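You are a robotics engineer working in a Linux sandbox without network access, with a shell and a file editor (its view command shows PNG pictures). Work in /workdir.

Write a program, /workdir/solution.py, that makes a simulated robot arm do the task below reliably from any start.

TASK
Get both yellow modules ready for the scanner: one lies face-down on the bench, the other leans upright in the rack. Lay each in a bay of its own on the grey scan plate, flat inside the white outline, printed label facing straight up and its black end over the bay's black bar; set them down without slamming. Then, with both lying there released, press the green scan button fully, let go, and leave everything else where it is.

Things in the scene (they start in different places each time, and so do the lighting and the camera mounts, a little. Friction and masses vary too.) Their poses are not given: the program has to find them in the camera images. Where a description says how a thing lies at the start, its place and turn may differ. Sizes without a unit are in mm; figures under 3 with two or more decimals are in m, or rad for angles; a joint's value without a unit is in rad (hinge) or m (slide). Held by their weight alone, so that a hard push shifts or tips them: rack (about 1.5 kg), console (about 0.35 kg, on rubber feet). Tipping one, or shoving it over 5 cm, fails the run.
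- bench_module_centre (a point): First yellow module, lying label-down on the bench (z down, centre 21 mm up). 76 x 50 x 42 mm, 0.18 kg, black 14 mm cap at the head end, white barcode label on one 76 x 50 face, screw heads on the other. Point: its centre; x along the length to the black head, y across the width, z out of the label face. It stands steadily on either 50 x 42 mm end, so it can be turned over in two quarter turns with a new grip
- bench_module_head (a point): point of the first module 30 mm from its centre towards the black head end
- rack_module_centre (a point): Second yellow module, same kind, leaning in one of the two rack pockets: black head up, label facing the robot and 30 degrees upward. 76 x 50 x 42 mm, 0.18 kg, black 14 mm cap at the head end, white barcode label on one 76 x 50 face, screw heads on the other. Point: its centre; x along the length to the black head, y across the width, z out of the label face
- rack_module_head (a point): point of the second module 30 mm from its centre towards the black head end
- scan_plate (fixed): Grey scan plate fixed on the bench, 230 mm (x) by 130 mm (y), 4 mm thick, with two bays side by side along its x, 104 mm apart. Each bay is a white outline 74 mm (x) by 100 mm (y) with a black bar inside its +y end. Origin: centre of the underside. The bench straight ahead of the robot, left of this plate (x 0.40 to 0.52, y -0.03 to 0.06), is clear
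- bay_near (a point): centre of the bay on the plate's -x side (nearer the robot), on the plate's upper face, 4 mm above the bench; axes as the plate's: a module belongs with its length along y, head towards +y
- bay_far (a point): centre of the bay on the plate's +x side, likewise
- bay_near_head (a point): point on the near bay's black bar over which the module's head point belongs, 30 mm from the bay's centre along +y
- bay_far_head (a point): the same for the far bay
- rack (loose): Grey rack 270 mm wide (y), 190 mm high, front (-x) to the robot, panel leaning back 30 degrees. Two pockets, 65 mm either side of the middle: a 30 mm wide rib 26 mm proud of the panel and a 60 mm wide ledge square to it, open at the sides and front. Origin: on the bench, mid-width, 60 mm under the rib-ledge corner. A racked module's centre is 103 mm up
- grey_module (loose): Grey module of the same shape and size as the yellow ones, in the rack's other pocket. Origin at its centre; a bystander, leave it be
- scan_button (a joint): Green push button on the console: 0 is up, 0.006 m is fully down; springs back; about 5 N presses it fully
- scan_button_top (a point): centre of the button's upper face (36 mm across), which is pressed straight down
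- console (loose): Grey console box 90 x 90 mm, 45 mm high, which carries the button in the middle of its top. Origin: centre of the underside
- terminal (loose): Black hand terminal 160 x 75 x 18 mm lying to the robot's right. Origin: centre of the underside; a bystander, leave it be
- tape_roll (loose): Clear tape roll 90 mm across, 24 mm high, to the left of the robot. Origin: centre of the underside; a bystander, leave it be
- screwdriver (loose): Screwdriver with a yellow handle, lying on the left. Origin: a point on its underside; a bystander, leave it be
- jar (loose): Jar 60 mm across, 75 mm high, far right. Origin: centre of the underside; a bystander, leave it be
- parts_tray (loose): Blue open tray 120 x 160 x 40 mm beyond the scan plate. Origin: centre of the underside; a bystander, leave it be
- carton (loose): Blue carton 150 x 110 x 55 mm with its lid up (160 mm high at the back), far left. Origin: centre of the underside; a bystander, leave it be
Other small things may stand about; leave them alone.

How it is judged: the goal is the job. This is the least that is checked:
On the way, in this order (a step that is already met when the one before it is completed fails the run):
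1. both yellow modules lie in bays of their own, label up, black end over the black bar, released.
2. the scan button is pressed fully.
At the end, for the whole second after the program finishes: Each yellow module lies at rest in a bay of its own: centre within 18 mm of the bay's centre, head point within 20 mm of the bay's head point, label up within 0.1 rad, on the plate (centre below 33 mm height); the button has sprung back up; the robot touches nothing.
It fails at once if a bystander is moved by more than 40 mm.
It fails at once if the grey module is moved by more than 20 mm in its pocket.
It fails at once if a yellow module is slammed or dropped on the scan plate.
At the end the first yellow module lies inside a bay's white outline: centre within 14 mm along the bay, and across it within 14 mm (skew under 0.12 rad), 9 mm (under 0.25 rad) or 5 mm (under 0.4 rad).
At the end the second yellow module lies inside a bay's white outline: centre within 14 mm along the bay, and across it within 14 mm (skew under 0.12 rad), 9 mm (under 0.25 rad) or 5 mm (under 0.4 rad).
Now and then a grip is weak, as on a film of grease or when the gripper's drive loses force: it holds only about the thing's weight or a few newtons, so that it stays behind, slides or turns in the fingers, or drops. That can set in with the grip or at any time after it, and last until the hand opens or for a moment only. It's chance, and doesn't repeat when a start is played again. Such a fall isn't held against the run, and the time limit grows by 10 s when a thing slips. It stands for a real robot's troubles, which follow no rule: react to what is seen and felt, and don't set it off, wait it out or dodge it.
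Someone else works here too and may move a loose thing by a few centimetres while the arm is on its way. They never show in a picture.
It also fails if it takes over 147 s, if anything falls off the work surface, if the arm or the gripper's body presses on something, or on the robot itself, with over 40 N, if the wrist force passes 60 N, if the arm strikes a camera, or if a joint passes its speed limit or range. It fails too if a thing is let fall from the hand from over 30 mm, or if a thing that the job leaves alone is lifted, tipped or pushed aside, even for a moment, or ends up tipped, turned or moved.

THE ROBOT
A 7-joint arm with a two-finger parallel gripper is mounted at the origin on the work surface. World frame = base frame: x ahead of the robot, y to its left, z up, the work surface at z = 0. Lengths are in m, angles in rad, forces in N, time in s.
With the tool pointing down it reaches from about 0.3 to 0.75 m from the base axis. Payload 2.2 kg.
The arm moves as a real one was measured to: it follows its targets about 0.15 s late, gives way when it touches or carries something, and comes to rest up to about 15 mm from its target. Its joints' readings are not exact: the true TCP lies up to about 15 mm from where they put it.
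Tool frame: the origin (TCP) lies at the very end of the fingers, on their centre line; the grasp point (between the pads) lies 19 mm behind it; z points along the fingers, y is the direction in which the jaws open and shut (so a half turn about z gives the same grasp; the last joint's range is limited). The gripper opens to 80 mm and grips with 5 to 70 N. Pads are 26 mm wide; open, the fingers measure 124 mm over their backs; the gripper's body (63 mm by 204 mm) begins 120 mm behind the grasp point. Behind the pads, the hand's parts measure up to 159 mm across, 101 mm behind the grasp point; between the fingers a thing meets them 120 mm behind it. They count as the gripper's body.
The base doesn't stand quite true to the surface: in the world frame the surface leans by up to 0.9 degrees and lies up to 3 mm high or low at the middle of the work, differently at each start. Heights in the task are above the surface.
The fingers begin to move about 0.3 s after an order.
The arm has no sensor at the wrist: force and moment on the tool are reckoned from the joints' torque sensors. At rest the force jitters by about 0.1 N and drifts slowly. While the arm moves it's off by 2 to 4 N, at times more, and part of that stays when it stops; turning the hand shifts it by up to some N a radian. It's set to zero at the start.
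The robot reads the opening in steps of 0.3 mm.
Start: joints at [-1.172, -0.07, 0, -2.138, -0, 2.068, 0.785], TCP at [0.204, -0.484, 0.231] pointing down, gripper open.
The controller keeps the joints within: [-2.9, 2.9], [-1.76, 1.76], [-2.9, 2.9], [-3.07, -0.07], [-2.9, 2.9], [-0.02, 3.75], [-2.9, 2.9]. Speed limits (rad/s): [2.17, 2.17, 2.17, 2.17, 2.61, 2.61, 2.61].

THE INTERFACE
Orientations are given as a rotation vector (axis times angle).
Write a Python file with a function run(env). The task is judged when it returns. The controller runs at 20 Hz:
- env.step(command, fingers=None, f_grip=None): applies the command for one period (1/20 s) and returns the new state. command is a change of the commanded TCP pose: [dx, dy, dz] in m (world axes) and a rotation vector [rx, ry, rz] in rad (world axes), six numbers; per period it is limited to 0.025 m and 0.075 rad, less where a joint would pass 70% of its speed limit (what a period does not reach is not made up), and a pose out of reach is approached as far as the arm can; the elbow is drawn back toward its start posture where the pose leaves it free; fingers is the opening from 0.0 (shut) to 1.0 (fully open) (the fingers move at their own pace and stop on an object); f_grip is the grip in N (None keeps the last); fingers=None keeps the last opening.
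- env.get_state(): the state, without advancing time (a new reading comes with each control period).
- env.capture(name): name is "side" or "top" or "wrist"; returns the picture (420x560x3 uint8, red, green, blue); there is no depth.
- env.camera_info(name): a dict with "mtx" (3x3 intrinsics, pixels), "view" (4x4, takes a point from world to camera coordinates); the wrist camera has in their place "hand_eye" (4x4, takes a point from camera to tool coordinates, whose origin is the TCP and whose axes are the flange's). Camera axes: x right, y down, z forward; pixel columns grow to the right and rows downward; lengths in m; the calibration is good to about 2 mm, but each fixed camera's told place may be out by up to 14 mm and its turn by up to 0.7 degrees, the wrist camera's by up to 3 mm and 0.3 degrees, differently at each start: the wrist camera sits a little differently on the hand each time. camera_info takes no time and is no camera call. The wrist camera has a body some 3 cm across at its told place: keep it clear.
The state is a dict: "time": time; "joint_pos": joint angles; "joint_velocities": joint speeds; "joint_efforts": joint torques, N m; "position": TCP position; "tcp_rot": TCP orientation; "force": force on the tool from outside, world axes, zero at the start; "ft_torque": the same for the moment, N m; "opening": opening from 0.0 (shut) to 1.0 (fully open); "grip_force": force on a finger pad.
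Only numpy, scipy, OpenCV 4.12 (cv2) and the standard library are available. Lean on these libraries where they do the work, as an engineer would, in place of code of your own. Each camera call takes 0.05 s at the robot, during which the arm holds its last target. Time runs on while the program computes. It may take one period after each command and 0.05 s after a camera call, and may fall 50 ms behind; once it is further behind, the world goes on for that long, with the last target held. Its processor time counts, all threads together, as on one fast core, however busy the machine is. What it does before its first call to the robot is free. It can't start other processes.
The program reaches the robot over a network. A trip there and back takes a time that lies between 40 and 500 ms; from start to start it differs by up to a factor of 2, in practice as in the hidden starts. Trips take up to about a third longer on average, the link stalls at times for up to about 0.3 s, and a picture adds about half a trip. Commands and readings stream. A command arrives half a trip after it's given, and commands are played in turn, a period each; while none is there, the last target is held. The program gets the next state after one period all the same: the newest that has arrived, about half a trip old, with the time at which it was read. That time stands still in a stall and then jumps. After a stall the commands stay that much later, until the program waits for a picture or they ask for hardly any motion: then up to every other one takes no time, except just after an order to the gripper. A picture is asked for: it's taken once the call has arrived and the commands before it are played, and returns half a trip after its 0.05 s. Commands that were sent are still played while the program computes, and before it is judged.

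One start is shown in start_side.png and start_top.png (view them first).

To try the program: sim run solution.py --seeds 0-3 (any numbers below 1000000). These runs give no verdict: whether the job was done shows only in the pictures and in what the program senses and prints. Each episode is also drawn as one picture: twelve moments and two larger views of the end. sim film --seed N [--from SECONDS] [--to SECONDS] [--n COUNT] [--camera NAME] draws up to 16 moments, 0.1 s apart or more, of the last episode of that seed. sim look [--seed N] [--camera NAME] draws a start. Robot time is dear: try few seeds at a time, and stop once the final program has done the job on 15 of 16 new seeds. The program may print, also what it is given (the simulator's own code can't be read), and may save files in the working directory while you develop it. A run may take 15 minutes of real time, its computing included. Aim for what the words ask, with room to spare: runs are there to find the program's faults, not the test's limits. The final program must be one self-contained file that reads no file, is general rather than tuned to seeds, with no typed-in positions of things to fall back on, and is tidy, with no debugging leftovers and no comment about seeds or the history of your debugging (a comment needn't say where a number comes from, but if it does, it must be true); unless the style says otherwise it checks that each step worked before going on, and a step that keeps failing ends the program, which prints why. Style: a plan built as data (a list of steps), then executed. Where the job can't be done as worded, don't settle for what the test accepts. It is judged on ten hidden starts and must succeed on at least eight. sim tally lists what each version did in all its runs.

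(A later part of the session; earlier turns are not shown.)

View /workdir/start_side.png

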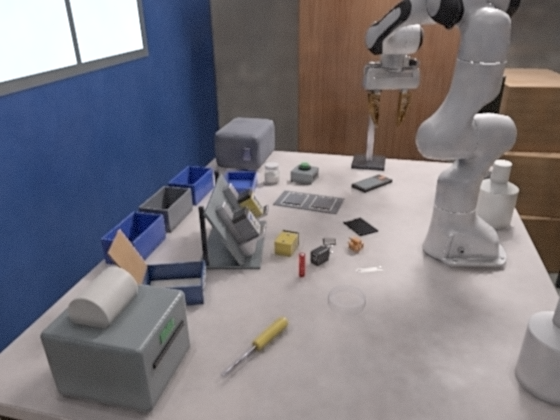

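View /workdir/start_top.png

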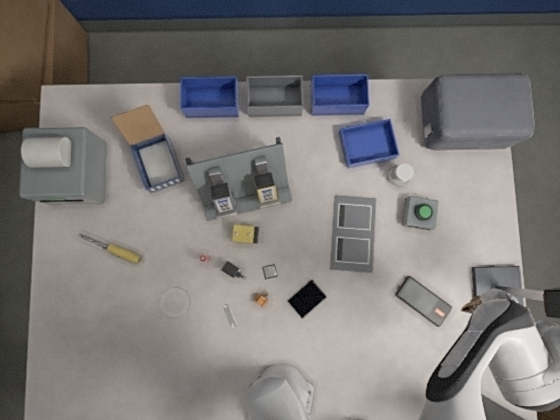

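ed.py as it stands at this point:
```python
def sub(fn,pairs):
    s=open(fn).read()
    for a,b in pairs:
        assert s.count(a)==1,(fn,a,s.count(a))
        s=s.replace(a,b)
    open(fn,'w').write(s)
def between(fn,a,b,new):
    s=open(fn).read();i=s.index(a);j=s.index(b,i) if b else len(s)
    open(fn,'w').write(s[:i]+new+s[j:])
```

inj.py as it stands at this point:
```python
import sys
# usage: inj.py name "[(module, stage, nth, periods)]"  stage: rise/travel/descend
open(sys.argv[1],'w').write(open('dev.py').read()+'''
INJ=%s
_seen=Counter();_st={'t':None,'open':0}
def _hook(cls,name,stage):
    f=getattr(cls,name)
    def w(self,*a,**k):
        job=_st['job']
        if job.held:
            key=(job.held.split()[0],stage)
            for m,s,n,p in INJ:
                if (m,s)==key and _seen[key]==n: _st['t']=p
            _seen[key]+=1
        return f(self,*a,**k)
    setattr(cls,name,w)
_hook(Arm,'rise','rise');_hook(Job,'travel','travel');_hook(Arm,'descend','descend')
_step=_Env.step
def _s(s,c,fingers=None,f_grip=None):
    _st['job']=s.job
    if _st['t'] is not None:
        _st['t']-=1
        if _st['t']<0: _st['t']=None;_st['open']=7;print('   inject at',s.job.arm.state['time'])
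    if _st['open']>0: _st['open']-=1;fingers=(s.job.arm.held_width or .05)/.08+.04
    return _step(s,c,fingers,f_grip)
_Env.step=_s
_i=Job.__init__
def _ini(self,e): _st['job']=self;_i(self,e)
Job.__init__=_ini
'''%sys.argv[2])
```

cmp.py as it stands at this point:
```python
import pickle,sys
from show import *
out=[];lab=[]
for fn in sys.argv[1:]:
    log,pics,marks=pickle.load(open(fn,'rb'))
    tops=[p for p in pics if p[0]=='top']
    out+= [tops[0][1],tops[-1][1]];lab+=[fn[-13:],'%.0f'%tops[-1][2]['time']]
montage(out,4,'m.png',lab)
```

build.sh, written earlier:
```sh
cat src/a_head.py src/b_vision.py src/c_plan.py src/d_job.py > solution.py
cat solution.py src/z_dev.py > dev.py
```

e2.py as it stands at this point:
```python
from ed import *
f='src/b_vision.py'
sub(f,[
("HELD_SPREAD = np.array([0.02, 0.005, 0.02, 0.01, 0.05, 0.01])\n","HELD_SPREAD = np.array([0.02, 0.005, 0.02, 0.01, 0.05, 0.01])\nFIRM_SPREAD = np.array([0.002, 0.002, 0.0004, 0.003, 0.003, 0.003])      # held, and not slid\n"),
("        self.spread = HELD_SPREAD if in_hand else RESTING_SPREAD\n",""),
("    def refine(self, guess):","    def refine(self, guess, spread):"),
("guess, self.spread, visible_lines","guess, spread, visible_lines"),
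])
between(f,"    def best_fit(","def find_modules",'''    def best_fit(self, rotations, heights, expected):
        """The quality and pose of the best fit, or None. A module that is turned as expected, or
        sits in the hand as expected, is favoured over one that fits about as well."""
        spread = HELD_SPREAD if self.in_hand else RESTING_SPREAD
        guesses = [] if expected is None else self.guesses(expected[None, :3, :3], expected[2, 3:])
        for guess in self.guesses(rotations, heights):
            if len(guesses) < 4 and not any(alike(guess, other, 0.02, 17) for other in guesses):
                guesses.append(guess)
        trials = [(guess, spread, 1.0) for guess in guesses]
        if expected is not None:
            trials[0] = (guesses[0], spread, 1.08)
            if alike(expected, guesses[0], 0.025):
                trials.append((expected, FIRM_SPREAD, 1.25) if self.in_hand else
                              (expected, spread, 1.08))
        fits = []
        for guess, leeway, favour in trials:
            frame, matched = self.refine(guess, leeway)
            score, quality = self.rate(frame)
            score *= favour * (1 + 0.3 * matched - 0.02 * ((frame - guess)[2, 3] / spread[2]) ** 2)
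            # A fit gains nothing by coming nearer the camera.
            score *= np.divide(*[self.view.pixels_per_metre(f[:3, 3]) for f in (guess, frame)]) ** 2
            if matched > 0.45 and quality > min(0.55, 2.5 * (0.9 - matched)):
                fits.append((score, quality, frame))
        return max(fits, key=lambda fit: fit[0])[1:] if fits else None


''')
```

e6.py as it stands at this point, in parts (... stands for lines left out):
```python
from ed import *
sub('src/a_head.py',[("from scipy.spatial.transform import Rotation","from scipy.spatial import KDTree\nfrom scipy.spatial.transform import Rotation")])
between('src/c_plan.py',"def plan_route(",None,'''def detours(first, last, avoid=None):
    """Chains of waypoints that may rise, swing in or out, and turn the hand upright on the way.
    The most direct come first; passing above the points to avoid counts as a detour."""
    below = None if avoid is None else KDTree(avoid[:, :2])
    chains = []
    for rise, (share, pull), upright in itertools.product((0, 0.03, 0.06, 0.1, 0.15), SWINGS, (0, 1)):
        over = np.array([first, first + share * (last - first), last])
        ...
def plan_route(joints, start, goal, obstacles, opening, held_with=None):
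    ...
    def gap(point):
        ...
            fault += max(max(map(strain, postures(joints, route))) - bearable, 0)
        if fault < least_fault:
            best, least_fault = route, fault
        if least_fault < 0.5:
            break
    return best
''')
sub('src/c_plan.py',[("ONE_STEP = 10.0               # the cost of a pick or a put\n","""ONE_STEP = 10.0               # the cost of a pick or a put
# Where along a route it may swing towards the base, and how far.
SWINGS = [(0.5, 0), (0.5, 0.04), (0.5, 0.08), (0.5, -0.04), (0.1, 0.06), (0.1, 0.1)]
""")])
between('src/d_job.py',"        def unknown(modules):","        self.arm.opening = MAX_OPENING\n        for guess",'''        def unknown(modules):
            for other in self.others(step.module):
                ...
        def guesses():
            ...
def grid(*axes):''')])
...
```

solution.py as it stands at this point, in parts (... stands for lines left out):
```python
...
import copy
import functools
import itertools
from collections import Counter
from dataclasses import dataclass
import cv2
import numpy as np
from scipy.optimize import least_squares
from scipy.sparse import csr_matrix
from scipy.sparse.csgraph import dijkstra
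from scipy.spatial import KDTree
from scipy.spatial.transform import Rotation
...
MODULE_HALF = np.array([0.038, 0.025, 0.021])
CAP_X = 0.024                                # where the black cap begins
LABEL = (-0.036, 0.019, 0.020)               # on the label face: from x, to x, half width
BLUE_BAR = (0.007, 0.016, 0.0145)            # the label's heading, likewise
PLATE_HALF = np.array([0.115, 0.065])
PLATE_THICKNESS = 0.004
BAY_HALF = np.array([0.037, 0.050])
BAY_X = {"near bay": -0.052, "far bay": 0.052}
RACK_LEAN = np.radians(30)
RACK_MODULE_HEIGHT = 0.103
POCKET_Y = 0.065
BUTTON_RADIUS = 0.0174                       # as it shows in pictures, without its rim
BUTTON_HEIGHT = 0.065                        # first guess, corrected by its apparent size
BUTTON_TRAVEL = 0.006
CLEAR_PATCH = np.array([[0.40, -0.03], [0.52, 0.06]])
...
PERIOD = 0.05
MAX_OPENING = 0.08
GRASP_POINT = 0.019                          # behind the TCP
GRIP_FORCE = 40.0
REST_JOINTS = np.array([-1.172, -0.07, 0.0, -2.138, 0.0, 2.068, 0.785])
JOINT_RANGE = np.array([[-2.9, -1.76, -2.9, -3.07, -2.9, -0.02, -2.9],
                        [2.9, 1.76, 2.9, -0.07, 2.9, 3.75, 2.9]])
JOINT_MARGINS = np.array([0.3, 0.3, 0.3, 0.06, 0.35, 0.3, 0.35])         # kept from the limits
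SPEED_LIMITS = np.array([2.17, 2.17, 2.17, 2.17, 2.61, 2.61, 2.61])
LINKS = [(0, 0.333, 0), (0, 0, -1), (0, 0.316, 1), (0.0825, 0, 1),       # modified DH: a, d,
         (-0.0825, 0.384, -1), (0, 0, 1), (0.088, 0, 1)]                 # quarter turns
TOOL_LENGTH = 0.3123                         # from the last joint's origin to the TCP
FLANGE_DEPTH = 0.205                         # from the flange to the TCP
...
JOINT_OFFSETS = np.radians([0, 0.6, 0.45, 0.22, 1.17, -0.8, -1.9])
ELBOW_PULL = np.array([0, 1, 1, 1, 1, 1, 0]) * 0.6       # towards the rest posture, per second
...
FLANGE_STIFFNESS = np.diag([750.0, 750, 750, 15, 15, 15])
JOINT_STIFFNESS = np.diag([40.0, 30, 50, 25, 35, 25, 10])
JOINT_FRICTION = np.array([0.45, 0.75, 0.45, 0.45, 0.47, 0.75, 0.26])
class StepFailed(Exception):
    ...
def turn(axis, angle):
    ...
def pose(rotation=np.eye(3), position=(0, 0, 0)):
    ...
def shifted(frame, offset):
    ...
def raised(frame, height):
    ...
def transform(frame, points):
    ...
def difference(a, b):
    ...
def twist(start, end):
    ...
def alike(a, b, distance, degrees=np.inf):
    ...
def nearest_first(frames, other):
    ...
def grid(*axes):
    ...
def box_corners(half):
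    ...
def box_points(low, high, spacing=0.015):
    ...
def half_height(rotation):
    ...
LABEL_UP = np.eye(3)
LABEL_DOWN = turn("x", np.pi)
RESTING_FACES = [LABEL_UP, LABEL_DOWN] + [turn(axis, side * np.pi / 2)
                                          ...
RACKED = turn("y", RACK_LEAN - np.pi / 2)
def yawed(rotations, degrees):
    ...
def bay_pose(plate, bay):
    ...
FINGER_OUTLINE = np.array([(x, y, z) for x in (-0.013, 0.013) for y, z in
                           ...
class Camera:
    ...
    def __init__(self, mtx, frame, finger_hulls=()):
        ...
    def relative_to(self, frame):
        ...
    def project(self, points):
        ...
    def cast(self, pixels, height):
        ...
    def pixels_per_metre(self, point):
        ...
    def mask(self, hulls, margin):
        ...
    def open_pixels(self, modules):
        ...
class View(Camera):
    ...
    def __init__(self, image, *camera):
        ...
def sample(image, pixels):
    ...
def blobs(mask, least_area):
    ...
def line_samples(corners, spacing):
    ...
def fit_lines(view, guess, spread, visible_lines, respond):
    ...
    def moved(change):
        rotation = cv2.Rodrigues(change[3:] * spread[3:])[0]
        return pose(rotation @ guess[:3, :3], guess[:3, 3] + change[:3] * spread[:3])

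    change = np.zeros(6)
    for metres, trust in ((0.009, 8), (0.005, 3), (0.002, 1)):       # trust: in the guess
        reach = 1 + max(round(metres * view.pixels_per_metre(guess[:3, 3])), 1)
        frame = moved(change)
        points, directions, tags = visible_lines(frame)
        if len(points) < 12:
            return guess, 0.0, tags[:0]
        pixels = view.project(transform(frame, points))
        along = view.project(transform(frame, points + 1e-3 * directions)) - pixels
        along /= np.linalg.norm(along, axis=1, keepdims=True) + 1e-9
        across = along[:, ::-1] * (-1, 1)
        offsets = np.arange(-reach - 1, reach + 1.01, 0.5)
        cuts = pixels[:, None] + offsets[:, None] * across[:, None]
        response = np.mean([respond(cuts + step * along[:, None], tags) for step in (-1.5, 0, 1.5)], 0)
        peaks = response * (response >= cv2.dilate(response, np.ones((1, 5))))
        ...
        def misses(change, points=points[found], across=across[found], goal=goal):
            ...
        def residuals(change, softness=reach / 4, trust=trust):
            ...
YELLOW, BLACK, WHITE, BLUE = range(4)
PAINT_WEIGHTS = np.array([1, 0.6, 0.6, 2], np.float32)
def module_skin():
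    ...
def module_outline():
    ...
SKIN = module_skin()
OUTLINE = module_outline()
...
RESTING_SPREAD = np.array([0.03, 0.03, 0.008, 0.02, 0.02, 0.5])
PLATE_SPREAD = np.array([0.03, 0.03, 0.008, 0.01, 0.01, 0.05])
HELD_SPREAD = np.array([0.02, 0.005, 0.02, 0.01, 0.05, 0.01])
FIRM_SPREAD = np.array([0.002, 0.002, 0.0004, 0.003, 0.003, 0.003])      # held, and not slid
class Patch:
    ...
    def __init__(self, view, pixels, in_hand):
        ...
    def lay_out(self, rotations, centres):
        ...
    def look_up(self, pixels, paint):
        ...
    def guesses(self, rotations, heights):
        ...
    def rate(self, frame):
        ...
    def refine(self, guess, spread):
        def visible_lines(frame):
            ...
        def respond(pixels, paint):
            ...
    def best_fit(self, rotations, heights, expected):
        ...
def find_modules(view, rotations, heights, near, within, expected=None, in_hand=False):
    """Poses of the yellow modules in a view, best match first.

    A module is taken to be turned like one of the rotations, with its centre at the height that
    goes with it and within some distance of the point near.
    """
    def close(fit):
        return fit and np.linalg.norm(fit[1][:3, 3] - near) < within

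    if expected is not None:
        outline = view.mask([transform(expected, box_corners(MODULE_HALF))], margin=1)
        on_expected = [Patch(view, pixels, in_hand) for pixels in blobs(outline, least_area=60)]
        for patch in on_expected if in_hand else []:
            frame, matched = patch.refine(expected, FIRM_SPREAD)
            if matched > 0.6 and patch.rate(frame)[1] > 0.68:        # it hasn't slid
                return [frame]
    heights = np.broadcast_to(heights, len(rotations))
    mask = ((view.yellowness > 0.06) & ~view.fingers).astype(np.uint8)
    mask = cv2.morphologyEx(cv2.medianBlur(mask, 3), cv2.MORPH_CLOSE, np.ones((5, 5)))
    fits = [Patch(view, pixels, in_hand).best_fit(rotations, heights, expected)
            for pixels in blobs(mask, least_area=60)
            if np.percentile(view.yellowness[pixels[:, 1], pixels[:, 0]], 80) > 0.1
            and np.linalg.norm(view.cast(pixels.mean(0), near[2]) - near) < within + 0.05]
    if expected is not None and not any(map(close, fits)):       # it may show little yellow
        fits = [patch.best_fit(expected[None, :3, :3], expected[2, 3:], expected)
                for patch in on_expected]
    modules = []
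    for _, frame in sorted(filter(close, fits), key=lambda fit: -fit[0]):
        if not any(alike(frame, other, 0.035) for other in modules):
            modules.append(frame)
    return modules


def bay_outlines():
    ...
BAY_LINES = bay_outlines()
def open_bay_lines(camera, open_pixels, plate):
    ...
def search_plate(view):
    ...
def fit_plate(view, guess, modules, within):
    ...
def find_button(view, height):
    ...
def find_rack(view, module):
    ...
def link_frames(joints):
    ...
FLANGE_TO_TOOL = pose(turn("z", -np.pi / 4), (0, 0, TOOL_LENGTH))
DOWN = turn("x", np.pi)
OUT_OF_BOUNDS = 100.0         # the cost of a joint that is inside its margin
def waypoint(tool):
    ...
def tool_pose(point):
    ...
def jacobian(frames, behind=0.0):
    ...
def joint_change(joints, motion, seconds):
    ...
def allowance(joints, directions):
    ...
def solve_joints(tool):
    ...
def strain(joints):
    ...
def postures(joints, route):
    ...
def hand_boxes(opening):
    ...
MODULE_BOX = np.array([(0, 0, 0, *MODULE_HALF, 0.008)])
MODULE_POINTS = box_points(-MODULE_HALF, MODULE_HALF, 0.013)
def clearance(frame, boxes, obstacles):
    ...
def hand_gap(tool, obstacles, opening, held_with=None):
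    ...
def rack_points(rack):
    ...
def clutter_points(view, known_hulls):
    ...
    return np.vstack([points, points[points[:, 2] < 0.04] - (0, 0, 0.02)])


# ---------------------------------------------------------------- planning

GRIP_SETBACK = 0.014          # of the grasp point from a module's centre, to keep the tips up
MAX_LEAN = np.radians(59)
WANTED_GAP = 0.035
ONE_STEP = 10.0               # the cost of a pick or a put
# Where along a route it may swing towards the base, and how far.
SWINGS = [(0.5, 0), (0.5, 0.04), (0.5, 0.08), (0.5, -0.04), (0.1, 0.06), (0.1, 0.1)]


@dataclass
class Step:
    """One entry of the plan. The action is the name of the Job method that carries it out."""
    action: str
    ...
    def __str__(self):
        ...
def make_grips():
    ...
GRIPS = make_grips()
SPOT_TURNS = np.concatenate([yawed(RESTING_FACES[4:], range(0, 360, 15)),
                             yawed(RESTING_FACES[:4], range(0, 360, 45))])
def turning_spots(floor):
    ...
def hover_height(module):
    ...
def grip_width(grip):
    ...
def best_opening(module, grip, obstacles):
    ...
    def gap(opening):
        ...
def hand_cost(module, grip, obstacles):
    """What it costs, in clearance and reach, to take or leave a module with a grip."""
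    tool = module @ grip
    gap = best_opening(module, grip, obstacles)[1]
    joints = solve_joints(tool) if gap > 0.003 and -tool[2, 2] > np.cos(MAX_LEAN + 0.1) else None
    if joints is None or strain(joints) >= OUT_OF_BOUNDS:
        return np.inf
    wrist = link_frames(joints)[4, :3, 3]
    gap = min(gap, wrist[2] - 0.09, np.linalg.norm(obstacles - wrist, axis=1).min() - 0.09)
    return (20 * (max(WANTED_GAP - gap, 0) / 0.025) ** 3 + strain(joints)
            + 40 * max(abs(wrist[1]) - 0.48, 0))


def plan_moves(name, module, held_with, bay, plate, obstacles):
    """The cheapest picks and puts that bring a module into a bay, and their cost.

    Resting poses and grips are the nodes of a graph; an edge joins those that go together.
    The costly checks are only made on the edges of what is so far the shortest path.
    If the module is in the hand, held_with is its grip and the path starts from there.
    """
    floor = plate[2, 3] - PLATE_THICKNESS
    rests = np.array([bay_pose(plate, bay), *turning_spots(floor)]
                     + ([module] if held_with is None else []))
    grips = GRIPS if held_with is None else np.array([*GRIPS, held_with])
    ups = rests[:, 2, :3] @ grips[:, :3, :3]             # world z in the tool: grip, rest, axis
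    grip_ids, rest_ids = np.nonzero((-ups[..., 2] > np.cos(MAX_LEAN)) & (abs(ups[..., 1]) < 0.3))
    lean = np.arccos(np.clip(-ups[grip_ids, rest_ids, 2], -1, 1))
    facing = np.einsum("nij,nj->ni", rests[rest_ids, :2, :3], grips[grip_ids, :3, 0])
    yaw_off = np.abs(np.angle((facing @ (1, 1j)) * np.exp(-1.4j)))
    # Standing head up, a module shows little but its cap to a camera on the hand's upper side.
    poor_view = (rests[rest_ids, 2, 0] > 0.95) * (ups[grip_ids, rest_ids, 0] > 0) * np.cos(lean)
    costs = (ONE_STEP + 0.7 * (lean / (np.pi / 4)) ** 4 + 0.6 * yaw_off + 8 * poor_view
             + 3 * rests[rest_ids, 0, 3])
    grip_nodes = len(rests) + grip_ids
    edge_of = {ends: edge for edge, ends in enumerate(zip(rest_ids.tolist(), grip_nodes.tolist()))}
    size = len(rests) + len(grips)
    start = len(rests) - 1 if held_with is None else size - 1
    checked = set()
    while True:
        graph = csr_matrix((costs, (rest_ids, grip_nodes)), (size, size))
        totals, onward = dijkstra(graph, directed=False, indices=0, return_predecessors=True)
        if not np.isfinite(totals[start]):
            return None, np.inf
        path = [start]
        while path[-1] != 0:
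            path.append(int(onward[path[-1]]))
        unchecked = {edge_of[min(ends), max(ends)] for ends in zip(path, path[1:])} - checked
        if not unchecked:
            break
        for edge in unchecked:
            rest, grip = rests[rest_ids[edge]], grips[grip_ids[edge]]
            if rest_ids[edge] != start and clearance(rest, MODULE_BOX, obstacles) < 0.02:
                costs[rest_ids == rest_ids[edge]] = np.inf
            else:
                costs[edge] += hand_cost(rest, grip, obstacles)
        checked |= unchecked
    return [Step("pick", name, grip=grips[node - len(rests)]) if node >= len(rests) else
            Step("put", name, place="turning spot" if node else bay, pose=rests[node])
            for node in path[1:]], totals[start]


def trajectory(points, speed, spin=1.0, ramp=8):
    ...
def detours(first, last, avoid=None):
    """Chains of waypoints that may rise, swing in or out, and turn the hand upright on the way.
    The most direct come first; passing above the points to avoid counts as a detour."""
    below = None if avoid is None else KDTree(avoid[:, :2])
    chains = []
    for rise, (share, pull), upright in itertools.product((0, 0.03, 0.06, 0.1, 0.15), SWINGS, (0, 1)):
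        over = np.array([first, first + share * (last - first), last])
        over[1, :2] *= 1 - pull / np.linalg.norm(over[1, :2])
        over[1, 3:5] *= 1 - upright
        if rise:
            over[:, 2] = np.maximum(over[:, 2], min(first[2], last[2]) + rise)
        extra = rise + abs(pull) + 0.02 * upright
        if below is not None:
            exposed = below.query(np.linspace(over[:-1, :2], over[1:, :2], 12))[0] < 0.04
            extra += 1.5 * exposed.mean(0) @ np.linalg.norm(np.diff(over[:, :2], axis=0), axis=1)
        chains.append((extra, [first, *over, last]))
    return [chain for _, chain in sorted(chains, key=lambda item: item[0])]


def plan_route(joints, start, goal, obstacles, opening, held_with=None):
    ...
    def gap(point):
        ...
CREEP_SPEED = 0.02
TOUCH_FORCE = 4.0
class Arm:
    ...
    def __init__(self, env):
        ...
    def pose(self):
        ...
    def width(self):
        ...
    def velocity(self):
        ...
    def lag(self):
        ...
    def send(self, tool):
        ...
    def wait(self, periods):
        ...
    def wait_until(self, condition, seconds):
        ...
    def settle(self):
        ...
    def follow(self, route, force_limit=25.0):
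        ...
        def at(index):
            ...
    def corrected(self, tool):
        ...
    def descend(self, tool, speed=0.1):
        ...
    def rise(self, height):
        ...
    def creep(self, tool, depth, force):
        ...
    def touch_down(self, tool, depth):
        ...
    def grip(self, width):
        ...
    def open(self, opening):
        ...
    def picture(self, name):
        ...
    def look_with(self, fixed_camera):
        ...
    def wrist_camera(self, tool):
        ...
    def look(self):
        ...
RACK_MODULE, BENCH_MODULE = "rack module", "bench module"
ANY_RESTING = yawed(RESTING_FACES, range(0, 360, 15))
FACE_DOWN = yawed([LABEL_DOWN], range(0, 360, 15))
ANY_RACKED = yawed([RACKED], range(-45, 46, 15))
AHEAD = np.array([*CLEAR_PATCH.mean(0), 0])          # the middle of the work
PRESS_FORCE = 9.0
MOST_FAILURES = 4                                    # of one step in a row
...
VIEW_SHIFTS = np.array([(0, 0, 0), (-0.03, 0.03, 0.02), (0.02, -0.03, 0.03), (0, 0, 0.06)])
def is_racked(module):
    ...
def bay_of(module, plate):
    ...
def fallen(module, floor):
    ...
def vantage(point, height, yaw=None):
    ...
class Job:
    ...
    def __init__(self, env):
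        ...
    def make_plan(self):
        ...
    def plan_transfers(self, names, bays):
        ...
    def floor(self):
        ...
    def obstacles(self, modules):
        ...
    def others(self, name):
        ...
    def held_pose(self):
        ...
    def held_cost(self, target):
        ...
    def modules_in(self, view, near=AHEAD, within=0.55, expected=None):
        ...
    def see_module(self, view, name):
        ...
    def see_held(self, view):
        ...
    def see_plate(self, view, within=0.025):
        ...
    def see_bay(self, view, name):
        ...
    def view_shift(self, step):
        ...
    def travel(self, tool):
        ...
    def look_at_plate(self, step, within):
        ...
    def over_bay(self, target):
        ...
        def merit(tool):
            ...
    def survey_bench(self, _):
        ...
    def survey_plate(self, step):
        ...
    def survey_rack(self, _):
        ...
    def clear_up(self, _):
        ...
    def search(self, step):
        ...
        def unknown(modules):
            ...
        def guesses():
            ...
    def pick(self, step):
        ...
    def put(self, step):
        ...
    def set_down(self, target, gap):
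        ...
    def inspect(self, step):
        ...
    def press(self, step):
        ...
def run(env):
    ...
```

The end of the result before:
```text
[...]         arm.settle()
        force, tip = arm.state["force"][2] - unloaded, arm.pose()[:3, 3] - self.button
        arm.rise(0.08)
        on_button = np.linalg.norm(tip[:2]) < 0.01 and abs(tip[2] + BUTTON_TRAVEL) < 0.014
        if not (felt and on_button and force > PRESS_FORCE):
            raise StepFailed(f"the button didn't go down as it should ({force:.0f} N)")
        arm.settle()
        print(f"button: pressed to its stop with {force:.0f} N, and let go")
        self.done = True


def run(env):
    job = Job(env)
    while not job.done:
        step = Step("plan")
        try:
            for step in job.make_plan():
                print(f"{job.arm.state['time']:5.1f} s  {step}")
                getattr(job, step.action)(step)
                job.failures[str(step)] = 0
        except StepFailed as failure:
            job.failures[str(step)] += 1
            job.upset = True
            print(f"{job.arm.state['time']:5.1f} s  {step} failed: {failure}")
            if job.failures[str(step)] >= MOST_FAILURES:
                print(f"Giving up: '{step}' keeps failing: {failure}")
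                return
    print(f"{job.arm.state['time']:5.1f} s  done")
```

```bash
cd /workdir && python3 - <<'E'
from ed import *
sub('src/b_vision.py',[("""        response = np.mean([respond(cuts + step * along[:, None], tags) for step in (-1.5, 0, 1.5)], 0)
""","""        response = sum(respond(cuts + step * along[:, None], tags) for step in (-1.5, 0, 1.5)) / 3
"""),
('''    goes with it and within some distance of the point near.
''','''    goes with it and within some distance of the point near. The expected pose is tried as well.
''')])
sub('src/c_plan.py',[("""    chains = []
    for rise, (share, pull), upright in itertools.product((0, 0.03, 0.06, 0.1, 0.15), SWINGS, (0, 1)):
""","""    chains = []
    for rise, (share, pull), upright in itertools.product(RISES, SWINGS, (0, 1)):
"""),
("# Where along a route it may swing towards the base, and how far.\n","# A route's detours: how high it may rise; where it may swing towards the base, and how far.\nRISES = [0, 0.03, 0.06, 0.1, 0.15]\n")])
E
sh build.sh; awk 'length>100{print FILENAME": "FNR": "length}' solution.py; python3 - <<'E'
import ast,re
s=open('solution.py').read();t=ast.parse(s)
names=set()
for n in ast.walk(t):
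    if isinstance(n,(ast.FunctionDef,ast.ClassDef)):names.add(n.name)
    if isinstance(n,ast.Name) and isinstance(n.ctx,ast.Store):names.add(n.id)
    if isinstance(n,ast.Attribute) and isinstance(n.ctx,ast.Store):names.add(n.attr)
    if isinstance(n,ast.alias):names.add(n.asname or n.name)
print([n for n in names if len(re.findall(r'\b'+n+r'\b',s))<2])
E
export OMP_NUM_THREADS=1 OPENBLAS_NUM_THREADS=1; python3 t_chain.py solution 0 2 6 8| tail -9; mv d/r_* old/; python3 inj.py injB.py '[("rack","travel",0,22),("bench","descend",0,4)]'; python3 inj.py injC.py '[("rack","descend",0,8),("bench","travel",1,35)]'; sim run injB.py --seeds 13 | cut -c1-200;  sim run injC.py --seeds 33 | cut -c1-200; sim tally | tail -3; python3 cmp.py d/r_*.pkl
```

View /workdir/m.png

```text
['__str__', 'run']
2 n6 q4 19 slack 43 q6 156 q3 61 gap 40 travel 14.4 plan 0.1 route 0.02 exposed 0.8 i L15/176 g38 | un L45/93 g40 | i L44/92 g32 | ut L45/-105 g40 | i L45/75 g34 | uf L44/-86 g28
6 n6 q4 22 slack 52 q6 161 q3 42 gap 33 travel 14.8 plan 0.1 route 0.02 exposed 0.8 i L15/178 g38 | uf L45/86 g40 | i L34/108 g37 | ut L55/-105 g40 | i L54/75 g38 | un L34/-94 g30
8 n6 q4 18 slack 48 q6 157 q3 65 gap 40 travel 14.7 plan 0.1 route 0.02 exposed 1.1 i L15/162 g38 | un L45/89 g35 | i L44/93 g40 | ut L45/-105 g40 | i L45/75 g40 | uf L44/-90 g28
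n,q4,slack,q6,q3,gap,travel,plan,route
[[  6.   18.   42.8 156.4  41.7  32.7  14.4   0.1   0.    0.8]
 [  6.   18.1  43.8 156.6  45.4  34.1  14.5   0.1   0.    0.8]
 [  6.   18.6  48.  157.3  60.6  40.   14.7   0.1   0.    0.8]
 [  6.   21.3  51.  159.9  64.3  40.   14.7   0.1   0.    1.1]
 [  6.   22.   51.7 160.5  65.2  40.   14.8   0.1   0.    1.1]]
seed 13: ran (42.83 s, 5.73 s of it while the program computed)
  peaks (forces smoothed over 0.04 s; joint_speed as a share of its limit): {'wrist_N': 4.24, 'joint_speed': 0.59}; upsets: ['bench_module was moved 32 mm at 10.2 s']
  printed:
      0.0 s  survey_bench
      0.4 s  survey_plate
      3.6 s  survey_rack
      5.7 s  pick rack module
     17.3 s  put rack module -> far bay
       inject at 18.9833
     20.3 s  put rack module -> far bay failed: the module slipped out of the fingers
     20.3 s  clear_up
     20.8 s  search rack module
     23.1 s  plan failed: there is no way to a bay that keeps the hand clear
     23.1 s  clear_up
     24.2 s  search rack module
     25.7 s  pick rack module
     29.1 s  pick rack module failed: the module isn't where it was
     29.1 s  clear_up
     29.8 s  search rack module
     35.0 s  plan failed: there is no way to a bay that keeps the hand clear
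     35.0 s  clear_up
     36.2 s  search rack module
     37.6 s  plan failed: there is no way to a bay that keeps the hand clear
     37.6 s  clear_up
     38.7 s  search rack module
     40.2 s  plan failed: there is no way to a bay that keeps the hand clear
    Giving up: 'plan' keeps failing: there is no way to a bay that keeps the hand clear
    /workdir/d/r_225821897.pkl lag 12
seed 13 drawn, picture: /workdir/pics/film_25_13.png
1 run
seed 33: ran (104.48 s, 4.24 s of it while the program computed)
  peaks (forces smoothed over 0.04 s; joint_speed as a share of its limit): {'wrist_N': 19.15, 'joint_speed': 0.54}; upsets: ['bench_module was moved 18 mm at 8.6 s']
  printed:
      0.0 s  survey_bench
      0.4 s  survey_plate
      3.0 s  survey_rack
      5.1 s  pick rack module
     13.3 s  put rack module -> near bay
       inject at 16.8667
     22.1 s  put rack module -> near bay failed: the module isn't lying properly in its bay
     22.1 s  clear_up
     22.7 s  pick rack module
     30.9 s  put rack module -> far bay
     38.6 s  pick bench module
     47.2 s  put bench module -> turning spot
     57.2 s  pick bench module
     65.9 s  put bench module -> near bay
       inject at 67.675
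     69.2 s  put bench module -> near bay failed: the module slipped out of the fingers
     69.2 s  clear_up
     69.8 s  search bench module
     73.2 s  pick bench module
     83.0 s  put bench module -> near bay
     91.1 s  inspect
    rack module: in the far bay, +0.6 mm along, -0.8 mm across, -0.006 rad skew
    bench module: in the near bay, +0.9 mm along, -1.5 mm across, -0.008 rad skew
     94.2 s  press
    button: pressed to its stop with 18 N, and let go
    102.3 s  done
    /workdir/d/r_225937853.pkl lag 11
seed 33 drawn, picture: /workdir/pics/film_26_33.png
1 run
version 13, injB.py: 1 runs, on seeds 13; peak wrist force 4 N, highest fall 63 mm, largest shift of a thing to be left alone 5 mm
version 14, injC.py: 1 runs, on seeds 33; peak wrist force 19 N, highest fall 41 mm, largest shift of a thing to be left alone 0 mm
The program as it stands hasn't run.
```

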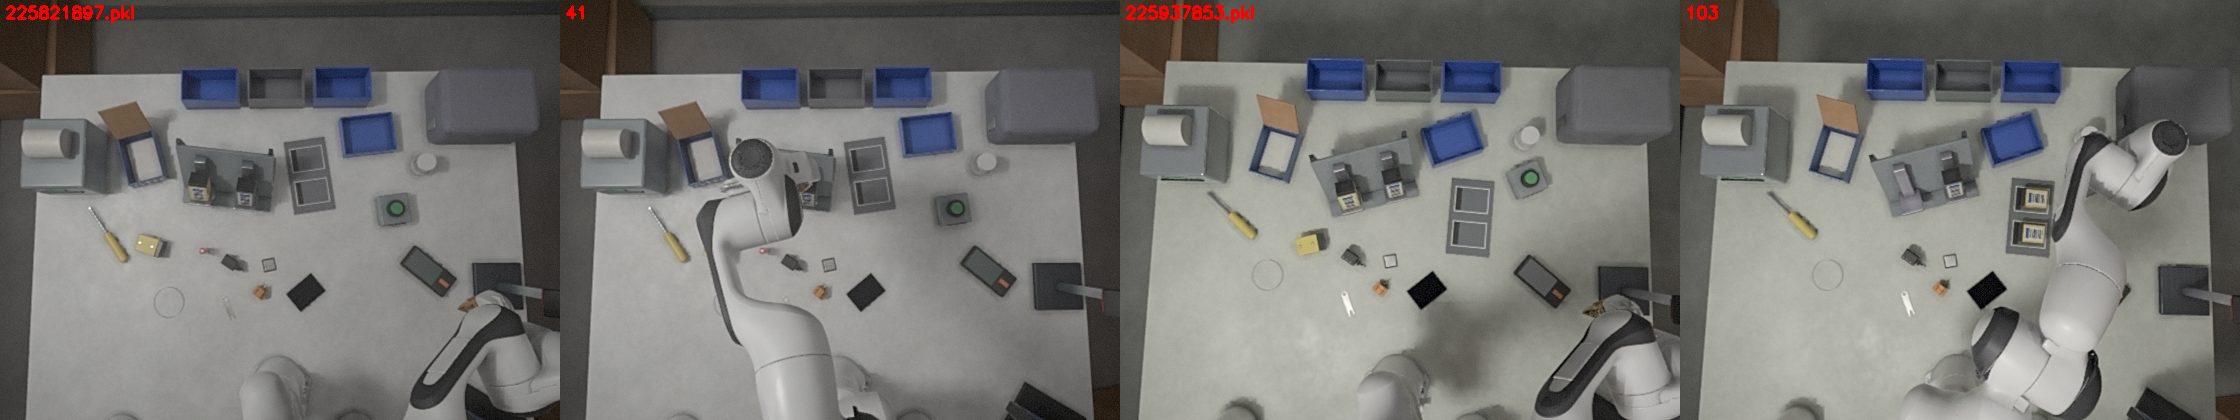

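```bash
cd /workdir && python3 - <<'E'
from ed import *
sub('src/c_plan.py',[
("""    yaw_off = np.abs(np.angle((facing @ (1, 1j)) * np.exp(-1.4j)))
""","""    yaw_off = np.abs(np.angle((facing @ (1, 1j)) * np.exp(-1j * EASY_YAW)))
"""),
("""    costs = (ONE_STEP + 0.7 * (lean / (np.pi / 4)) ** 4 + 0.6 * yaw_off + 8 * poor_view
             + 3 * rests[rest_ids, 0, 3])
""","""    ahead = rests[rest_ids, 0, 3]                        # further ahead is nearer the rack
    costs = ONE_STEP + 0.7 * (lean / (np.pi / 4)) ** 4 + 0.6 * yaw_off + 8 * poor_view + 3 * ahead
"""),
("WANTED_GAP = 0.035\n","WANTED_GAP = 0.035\nEASY_YAW = 1.4                # of the hand; turning it far from this takes time\nWRIST_ROOM = 0.48             # to either side; beyond it there may be tall things\n"),
("abs(wrist[1]) - 0.48","abs(wrist[1]) - WRIST_ROOM"),
('"""What it costs, in clearance and reach, to take or leave a module with a grip."""','"""What it costs, in clearance and posture, to take or leave a module with a grip."""'),
])
E
sh build.sh; awk 'length>100{print FILENAME": "FNR": "length}' solution.py; grep -n -i "seed\|debug\|todo\|open(\"\|pickle" solution.py; sed -n '/^def fit_lines/,/^def bay_outlines/p' solution.py | sed -n '1,50p;95,240p'; md5sum solution.py; sim run solution.py --seeds 100-103 | cut -c1-200; sim tally | tail -2
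```

```text
def fit_lines(view, guess, spread, visible_lines, respond):
    """Refine a pose so that a model's lines fall on the picture's.

    visible_lines(pose) gives points and directions in the model's frame, and a tag for each;
    respond(pixels, tags) rates the pixels on a cut across each line; spread is how far the
    guess may be out (x, y, z and turns about them). Returns the pose, the share of points
    that it matches, and their tags.
    """
    def moved(change):
        rotation = cv2.Rodrigues(change[3:] * spread[3:])[0]
        return pose(rotation @ guess[:3, :3], guess[:3, 3] + change[:3] * spread[:3])

    change = np.zeros(6)
    for metres, trust in ((0.009, 8), (0.005, 3), (0.002, 1)):       # trust: in the guess
        reach = 1 + max(round(metres * view.pixels_per_metre(guess[:3, 3])), 1)
        frame = moved(change)
        points, directions, tags = visible_lines(frame)
        if len(points) < 12:
            return guess, 0.0, tags[:0]
        pixels = view.project(transform(frame, points))
        along = view.project(transform(frame, points + 1e-3 * directions)) - pixels
        along /= np.linalg.norm(along, axis=1, keepdims=True) + 1e-9
        across = along[:, ::-1] * (-1, 1)
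        offsets = np.arange(-reach - 1, reach + 1.01, 0.5)
        cuts = pixels[:, None] + offsets[:, None] * across[:, None]
        response = sum(respond(cuts + step * along[:, None], tags) for step in (-1.5, 0, 1.5)) / 3
        peaks = response * (response >= cv2.dilate(response, np.ones((1, 5))))
        peak = np.argmax((peaks * np.exp(-0.5 * (offsets / reach) ** 2))[:, 2:-2], 1) + 2
        left, top, right = (response[np.arange(len(peak)), peak + i] for i in (-1, 0, 1))
        found = (top > 1) & (top >= left) & (top >= right)
        if found.sum() < 12:
            return guess, 0.0, tags[:0]
        offset = offsets[peak] + 0.25 * (right - left) / np.maximum(2 * top - left - right, 1e-6)
        goal = ((pixels * across).sum(1) + offset)[found]

        def misses(change, points=points[found], across=across[found], goal=goal):
            return (view.project(transform(moved(change), points)) * across).sum(1) - goal

        def residuals(change, softness=reach / 4, trust=trust):
            miss = misses(change)
            return np.concatenate([miss / (1 + (miss / softness) ** 2) ** 0.35, trust * change])

        change = least_squares(residuals, change, method="lm", ftol=1e-3, xtol=1e-3).x
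    matched = tags[found][np.abs(misses(change)) < 1.5]
    return moved(change), len(matched) / len(points), matched


YELLOW, BLACK, WHITE, BLUE = range(4)
PAINT_WEIGHTS = np.array([1, 0.6, 0.6, 2], np.float32)


SKIN = module_skin()
OUTLINE = module_outline()
# How far a first guess may be out: along x, y and z, and turned about them.
RESTING_SPREAD = np.array([0.03, 0.03, 0.008, 0.02, 0.02, 0.5])
PLATE_SPREAD = np.array([0.03, 0.03, 0.008, 0.01, 0.01, 0.05])
HELD_SPREAD = np.array([0.02, 0.005, 0.02, 0.01, 0.05, 0.01])
FIRM_SPREAD = np.array([0.002, 0.002, 0.0004, 0.003, 0.003, 0.003])      # held, and not slid


class Patch:
    """A patch of a view that may show a module, against which poses are tried. For a module in
    the hand, the view is relative to the tool."""

    def __init__(self, view, pixels, in_hand):
        self.view, self.pixels, self.in_hand = view, pixels, in_hand
        columns, rows = pixels.T
        strength = view.yellowness / max(np.percentile(view.yellowness[rows, columns], 80), 0.1)
        of_nearby = view.boosted / np.maximum(cv2.dilate(view.boosted, np.ones((7, 7))), 0.01)
        yellow = np.clip(np.minimum(3.5 * strength - 0.6, 3 * of_nearby - 1), 0, 1)
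        brightness = view.grey / max(np.percentile(view.grey[rows, columns], 70), 0.8)
        black = np.clip((0.9 - brightness) / 0.45, 0, 1)
        blue = np.clip(view.blueness / 0.15 - 0.5, 0, 1)
        glare = (view.rgb.min(2) > 1.1) & (view.yellowness > 0)
        self.shown = np.pad((~view.fingers | (yellow > 0.9))[1:-1, 1:-1], 1).astype(np.float32)
        self.evidence = np.stack([weight * (2 * paint - 1) * self.shown for weight, paint
                                  in zip(PAINT_WEIGHTS, (yellow, black, 1 - yellow, blue))])
        self.evidence[YELLOW, glare] = np.maximum(self.evidence[YELLOW, glare], 0.3)

    def lay_out(self, rotations, centres):
        """Pixels and pixel areas of the skin's patches, for many poses at once."""
        points, normals, _ = SKIN
        points = points @ rotations.transpose(0, 2, 1) + centres[:, None]
        to_camera = self.view.frame[:3, 3] - points
        facing = np.maximum((normals @ rotations.transpose(0, 2, 1) * to_camera).sum(-1), 0)
        depth = np.maximum(-to_camera @ self.view.frame[:3, 2], 0.05)
        # Seen at a grazing angle, paint mirrors its surroundings, so it counts for less.
        facing *= np.minimum(facing / (0.4 * depth * np.linalg.norm(normals, axis=1)), 1)
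        return self.view.project(points), facing * self.view.mtx[0, 0] ** 2 / depth ** 3

    def look_up(self, pixels, paint):
        columns, rows = np.clip(pixels[..., 0], 0, 559), np.clip(pixels[..., 1], 0, 419)
        return self.evidence[paint, rows, columns]

    def guesses(self, rotations, heights):
        """For each rotation, the pose at its height that explains most pixels; best first."""
        middle = self.pixels.mean(0)
        centres = self.view.cast(np.tile(middle, (len(heights), 1)), heights)
        step = 0.007 * self.view.pixels_per_metre(centres.mean(0))
        reach = np.maximum(np.ptp(self.pixels, axis=0) / 2 - 2 * step, 4 * step)
        shifts = grid(*[np.arange(-r, r + 1, step) for r in reach]).round().astype(np.int16)
        results = []
        for rotation, height, pixels, areas in zip(rotations, heights,
                                                   *self.lay_out(rotations, centres)):
            seen = np.flatnonzero(areas)
            scores = self.look_up(pixels[seen].round().astype(np.int16) + shifts[:, None],
                                  SKIN[2][seen]) @ areas[seen]
            centre = self.view.cast(middle + shifts[np.argmax(scores)], height)
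            results.append((scores.max(), pose(rotation, centre)))
        return [frame for _, frame in sorted(results, key=lambda result: -result[0])]

    def rate(self, frame):
        """Pixels that a pose explains, and their share of the most it could explain."""
        pixels, areas = (x[0] for x in self.lay_out(frame[None, :3, :3], frame[None, :3, 3]))
        score = self.look_up(pixels.round().astype(int), SKIN[2]) @ areas
        most = PAINT_WEIGHTS[SKIN[2]] * areas
        return score, score / max(most @ sample(self.shown, pixels[None])[0], 0.7 * most.sum(), 1)

    def refine(self, guess, spread):
        def visible_lines(frame):
            points, directions, normals, beyond, paint = OUTLINE
            to_camera = transform(np.linalg.inv(frame), self.view.frame[:3, 3]) - points
            to_camera /= np.linalg.norm(to_camera, axis=1, keepdims=True)
            inward = points + 0.003 * np.cross(normals, directions)
            shown = sample(self.shown, self.view.project(transform(frame, inward))[None])[0]
            facing = (normals * to_camera).sum(1) > np.where(paint < WHITE, 0.03, 0.3)
            end_on = abs((directions * to_camera).sum(1)) > 0.95
            keep = facing & ((beyond * to_camera).sum(1) <= 0.03) & ~end_on & (shown > 0.5)
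            if self.in_hand:                 # the pads bulge over the edges that they press on
                x, y, z = transform(frame, points).T
                keep &= (x > 0.016) | (z > 0.004) | (abs(y) < 0.9 * abs(y).max())
            return points[keep], directions[keep], paint[keep]

        def respond(pixels, paint):
            to_yellow = np.gradient(sample(self.view.yellow, pixels), axis=1) / 0.003
            to_bright = np.gradient(sample(self.view.grey, pixels), axis=1) / 0.01
            return np.choose(paint[:, None], [-to_yellow, to_bright, to_yellow, to_bright])

        return fit_lines(self.view, guess, spread, visible_lines, respond)[:2]

    def best_fit(self, rotations, heights, expected):
        """The quality and pose of the best fit, or None. A module turned like the expected pose
        is favoured over one that fits about as well."""
        spread = HELD_SPREAD if self.in_hand else RESTING_SPREAD
        tried = [] if expected is None else self.guesses(expected[None, :3, :3], expected[2, 3:])
        for guess in self.guesses(rotations, heights):
            if len(tried) < 4 and not any(alike(guess, other, 0.02, 17) for other in tried):
                tried.append(guess)
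        if expected is not None and alike(expected, tried[0], 0.025):
            tried.append(expected)
        fits = []
        for guess in tried:
            frame, matched = self.refine(guess, spread)
            score, quality = self.rate(frame)
            growth = np.divide(*[self.view.pixels_per_metre(f[:3, 3]) for f in (frame, guess)])
            score /= max(growth, 1) ** 2     # a fit gains nothing by coming nearer the camera
            score *= 1.08 if expected is not None and alike(guess, expected, np.inf, 1) else 1
            score *= 1 + 0.5 * matched - 0.02 * ((frame - guess)[2, 3] / spread[2]) ** 2
            if matched > 0.45 and quality > min(0.55, 2.5 * (0.9 - matched)):
                fits.append((score, quality, frame))
        return max(fits, key=lambda fit: fit[0])[1:] if fits else None


def find_modules(view, rotations, heights, near, within, expected=None, in_hand=False):
    """Poses of the yellow modules in a view, best match first.

    A module is taken to be turned like one of the rotations, with its centre at the height that
    goes with it and within some distance of the point near. The expected pose is tried as well.
    """
    def close(fit):
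        return fit and np.linalg.norm(fit[1][:3, 3] - near) < within

    if expected is not None:
        outline = view.mask([transform(expected, box_corners(MODULE_HALF))], margin=1)
        on_expected = [Patch(view, pixels, in_hand) for pixels in blobs(outline, least_area=60)]
        for patch in on_expected if in_hand else []:
            frame, matched = patch.refine(expected, FIRM_SPREAD)
            if matched > 0.6 and patch.rate(frame)[1] > 0.68:        # it hasn't slid
                return [frame]
    heights = np.broadcast_to(heights, len(rotations))
    mask = ((view.yellowness > 0.06) & ~view.fingers).astype(np.uint8)
    mask = cv2.morphologyEx(cv2.medianBlur(mask, 3), cv2.MORPH_CLOSE, np.ones((5, 5)))
    fits = [Patch(view, pixels, in_hand).best_fit(rotations, heights, expected)
            for pixels in blobs(mask, least_area=60)
            if np.percentile(view.yellowness[pixels[:, 1], pixels[:, 0]], 80) > 0.1
            and np.linalg.norm(view.cast(pixels.mean(0), near[2]) - near) < within + 0.05]
    if expected is not None and not any(map(close, fits)):       # it may show little yellow
        fits = [patch.best_fit(expected[None, :3, :3], expected[2, 3:], expected)
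                for patch in on_expected]
    modules = []
    for _, frame in sorted(filter(close, fits), key=lambda fit: -fit[0]):
        if not any(alike(frame, other, 0.035) for other in modules):
            modules.append(frame)
    return modules


eaa3fd2e26357cafa59168de02a5d9d8  solution.py
seed 100: ran (92.09 s, 2.73 s of it while the program computed)
  peaks (forces smoothed over 0.04 s; joint_speed as a share of its limit): {'wrist_N': 20.03, 'joint_speed': 0.55}
  printed:
      0.0 s  survey_bench
      0.5 s  survey_plate
      3.4 s  survey_rack
      5.5 s  pick rack module
     14.4 s  put rack module -> near bay
     23.9 s  pick bench module
     32.0 s  put bench module -> turning spot
     43.1 s  pick bench module
     59.5 s  pick bench module failed: the module slid in the fingers, so it was put back
     59.5 s  clear_up
     60.1 s  pick bench module
     68.1 s  put bench module -> far bay
     78.2 s  inspect
    rack module: in the near bay, -1.7 mm along, -1.7 mm across, +0.004 rad skew
    bench module: in the far bay, +1.8 mm along, -0.1 mm across, +0.000 rad skew
     81.6 s  press
    button: pressed to its stop with 19 N, and let go
     90.3 s  done
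seed 101: ran (79.74 s, 2.51 s of it while the program computed)
  peaks (forces smoothed over 0.04 s; joint_speed as a share of its limit): {'wrist_N': 21.72, 'joint_speed': 0.56}
  printed:
      0.0 s  survey_bench
      0.5 s  survey_plate
      3.7 s  survey_rack
      6.1 s  pick rack module
     15.0 s  put rack module -> near bay
     24.6 s  pick bench module
     34.1 s  put bench module -> turning spot
     45.6 s  pick bench module
     55.5 s  put bench module -> far bay
     65.5 s  inspect
    rack module: in the near bay, -1.8 mm along, -0.9 mm across, -0.001 rad skew
    bench module: in the far bay, +0.7 mm along, -2.7 mm across, +0.009 rad skew
     68.9 s  press
    button: pressed to its stop with 20 N, and let go
     78.0 s  done
seed 102: ran (79.89 s, 2.32 s of it while the program computed)
  peaks (forces smoothed over 0.04 s; joint_speed as a share of its limit): {'wrist_N': 24.35, 'joint_speed': 0.56}; upsets: ['bench_module was moved 26 mm at 26.9 s']
  printed:
      0.0 s  survey_bench
      0.5 s  survey_plate
      3.6 s  survey_rack
      5.9 s  pick rack module
     14.9 s  put rack module -> near bay
     25.2 s  pick bench module
     34.6 s  put bench module -> turning spot
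     45.3 s  pick bench module
     55.1 s  put bench module -> far bay
     65.4 s  inspect
    rack module: in the near bay, -0.0 mm along, -2.0 mm across, +0.006 rad skew
    bench module: in the far bay, +0.7 mm along, +0.3 mm across, +0.010 rad skew
     68.8 s  press
    button: pressed to its stop with 20 N, and let go
     78.1 s  done
seed 103: ran (77.46 s, 2.42 s of it while the program computed)
  peaks (forces smoothed over 0.04 s; joint_speed as a share of its limit): {'wrist_N': 19.02, 'joint_speed': 0.56}; upsets: ['bench_module was moved 18 mm at 26.0 s']
  printed:
      0.0 s  survey_bench
      0.4 s  survey_plate
      3.4 s  survey_rack
      5.5 s  pick rack module
     14.1 s  put rack module -> near bay
     24.2 s  pick bench module
     33.2 s  put bench module -> turning spot
     44.1 s  pick bench module
     53.6 s  put bench module -> far bay
     63.4 s  inspect
    rack module: in the near bay, +0.8 mm along, -2.7 mm across, +0.011 rad skew
    bench module: in the far bay, +0.2 mm along, +0.5 mm across, +0.011 rad skew
     66.7 s  press
    button: pressed to its stop with 20 N, and let go
     75.7 s  done
seed 100 drawn, picture: /workdir/pics/film_30_100.png
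seed 101 drawn, picture: /workdir/pics/film_30_101.png
seed 102 drawn, picture: /workdir/pics/film_30_102.png
seed 103 drawn, picture: /workdir/pics/film_30_103.png
4 run
version 14, injC.py: 1 runs, on seeds 33; peak wrist force 19 N, highest fall 41 mm, largest shift of a thing to be left alone 0 mm
version 15, solution.py as it stands: 4 runs, on seeds 100-103; peak wrist force 24 N, highest fall 0 mm, largest shift of a thing to be left alone 0 mm
```

View /workdir/pics/film_30_100.png

```bash
cd /workdir && sim film --seed 100 --from 47 --to 59.5 --n 16 --camera wrist; python3 -c "
import cv2;print(cv2.imread('pics/film_30_100.png').shape)"
```

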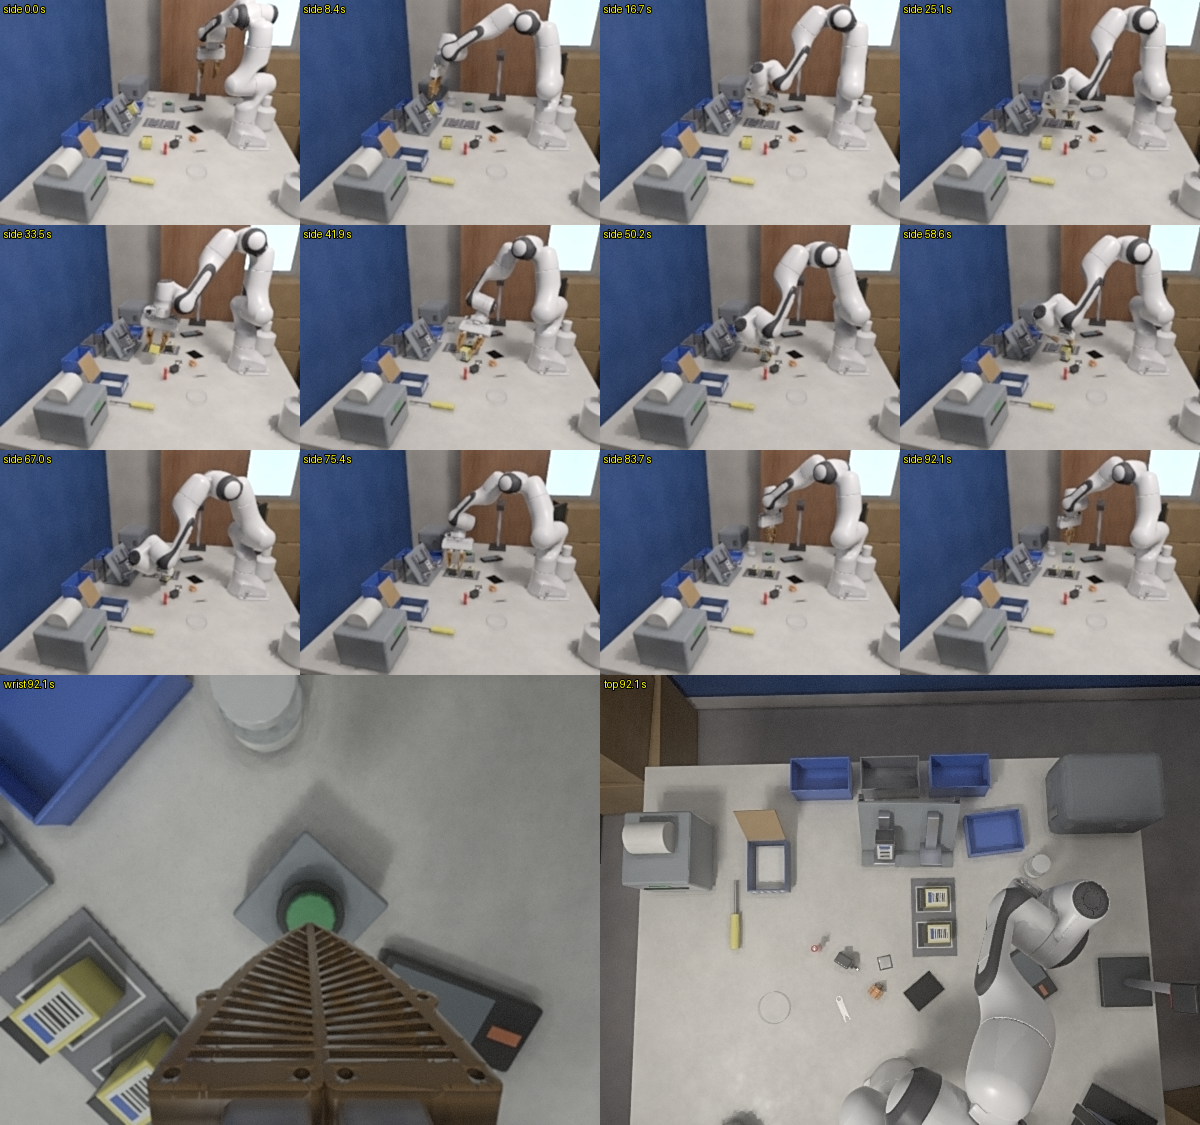

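```text
picture: /workdir/pics/part_3_100.png
(1125, 1200, 3)
```

View /workdir/pics/part_3_100.png

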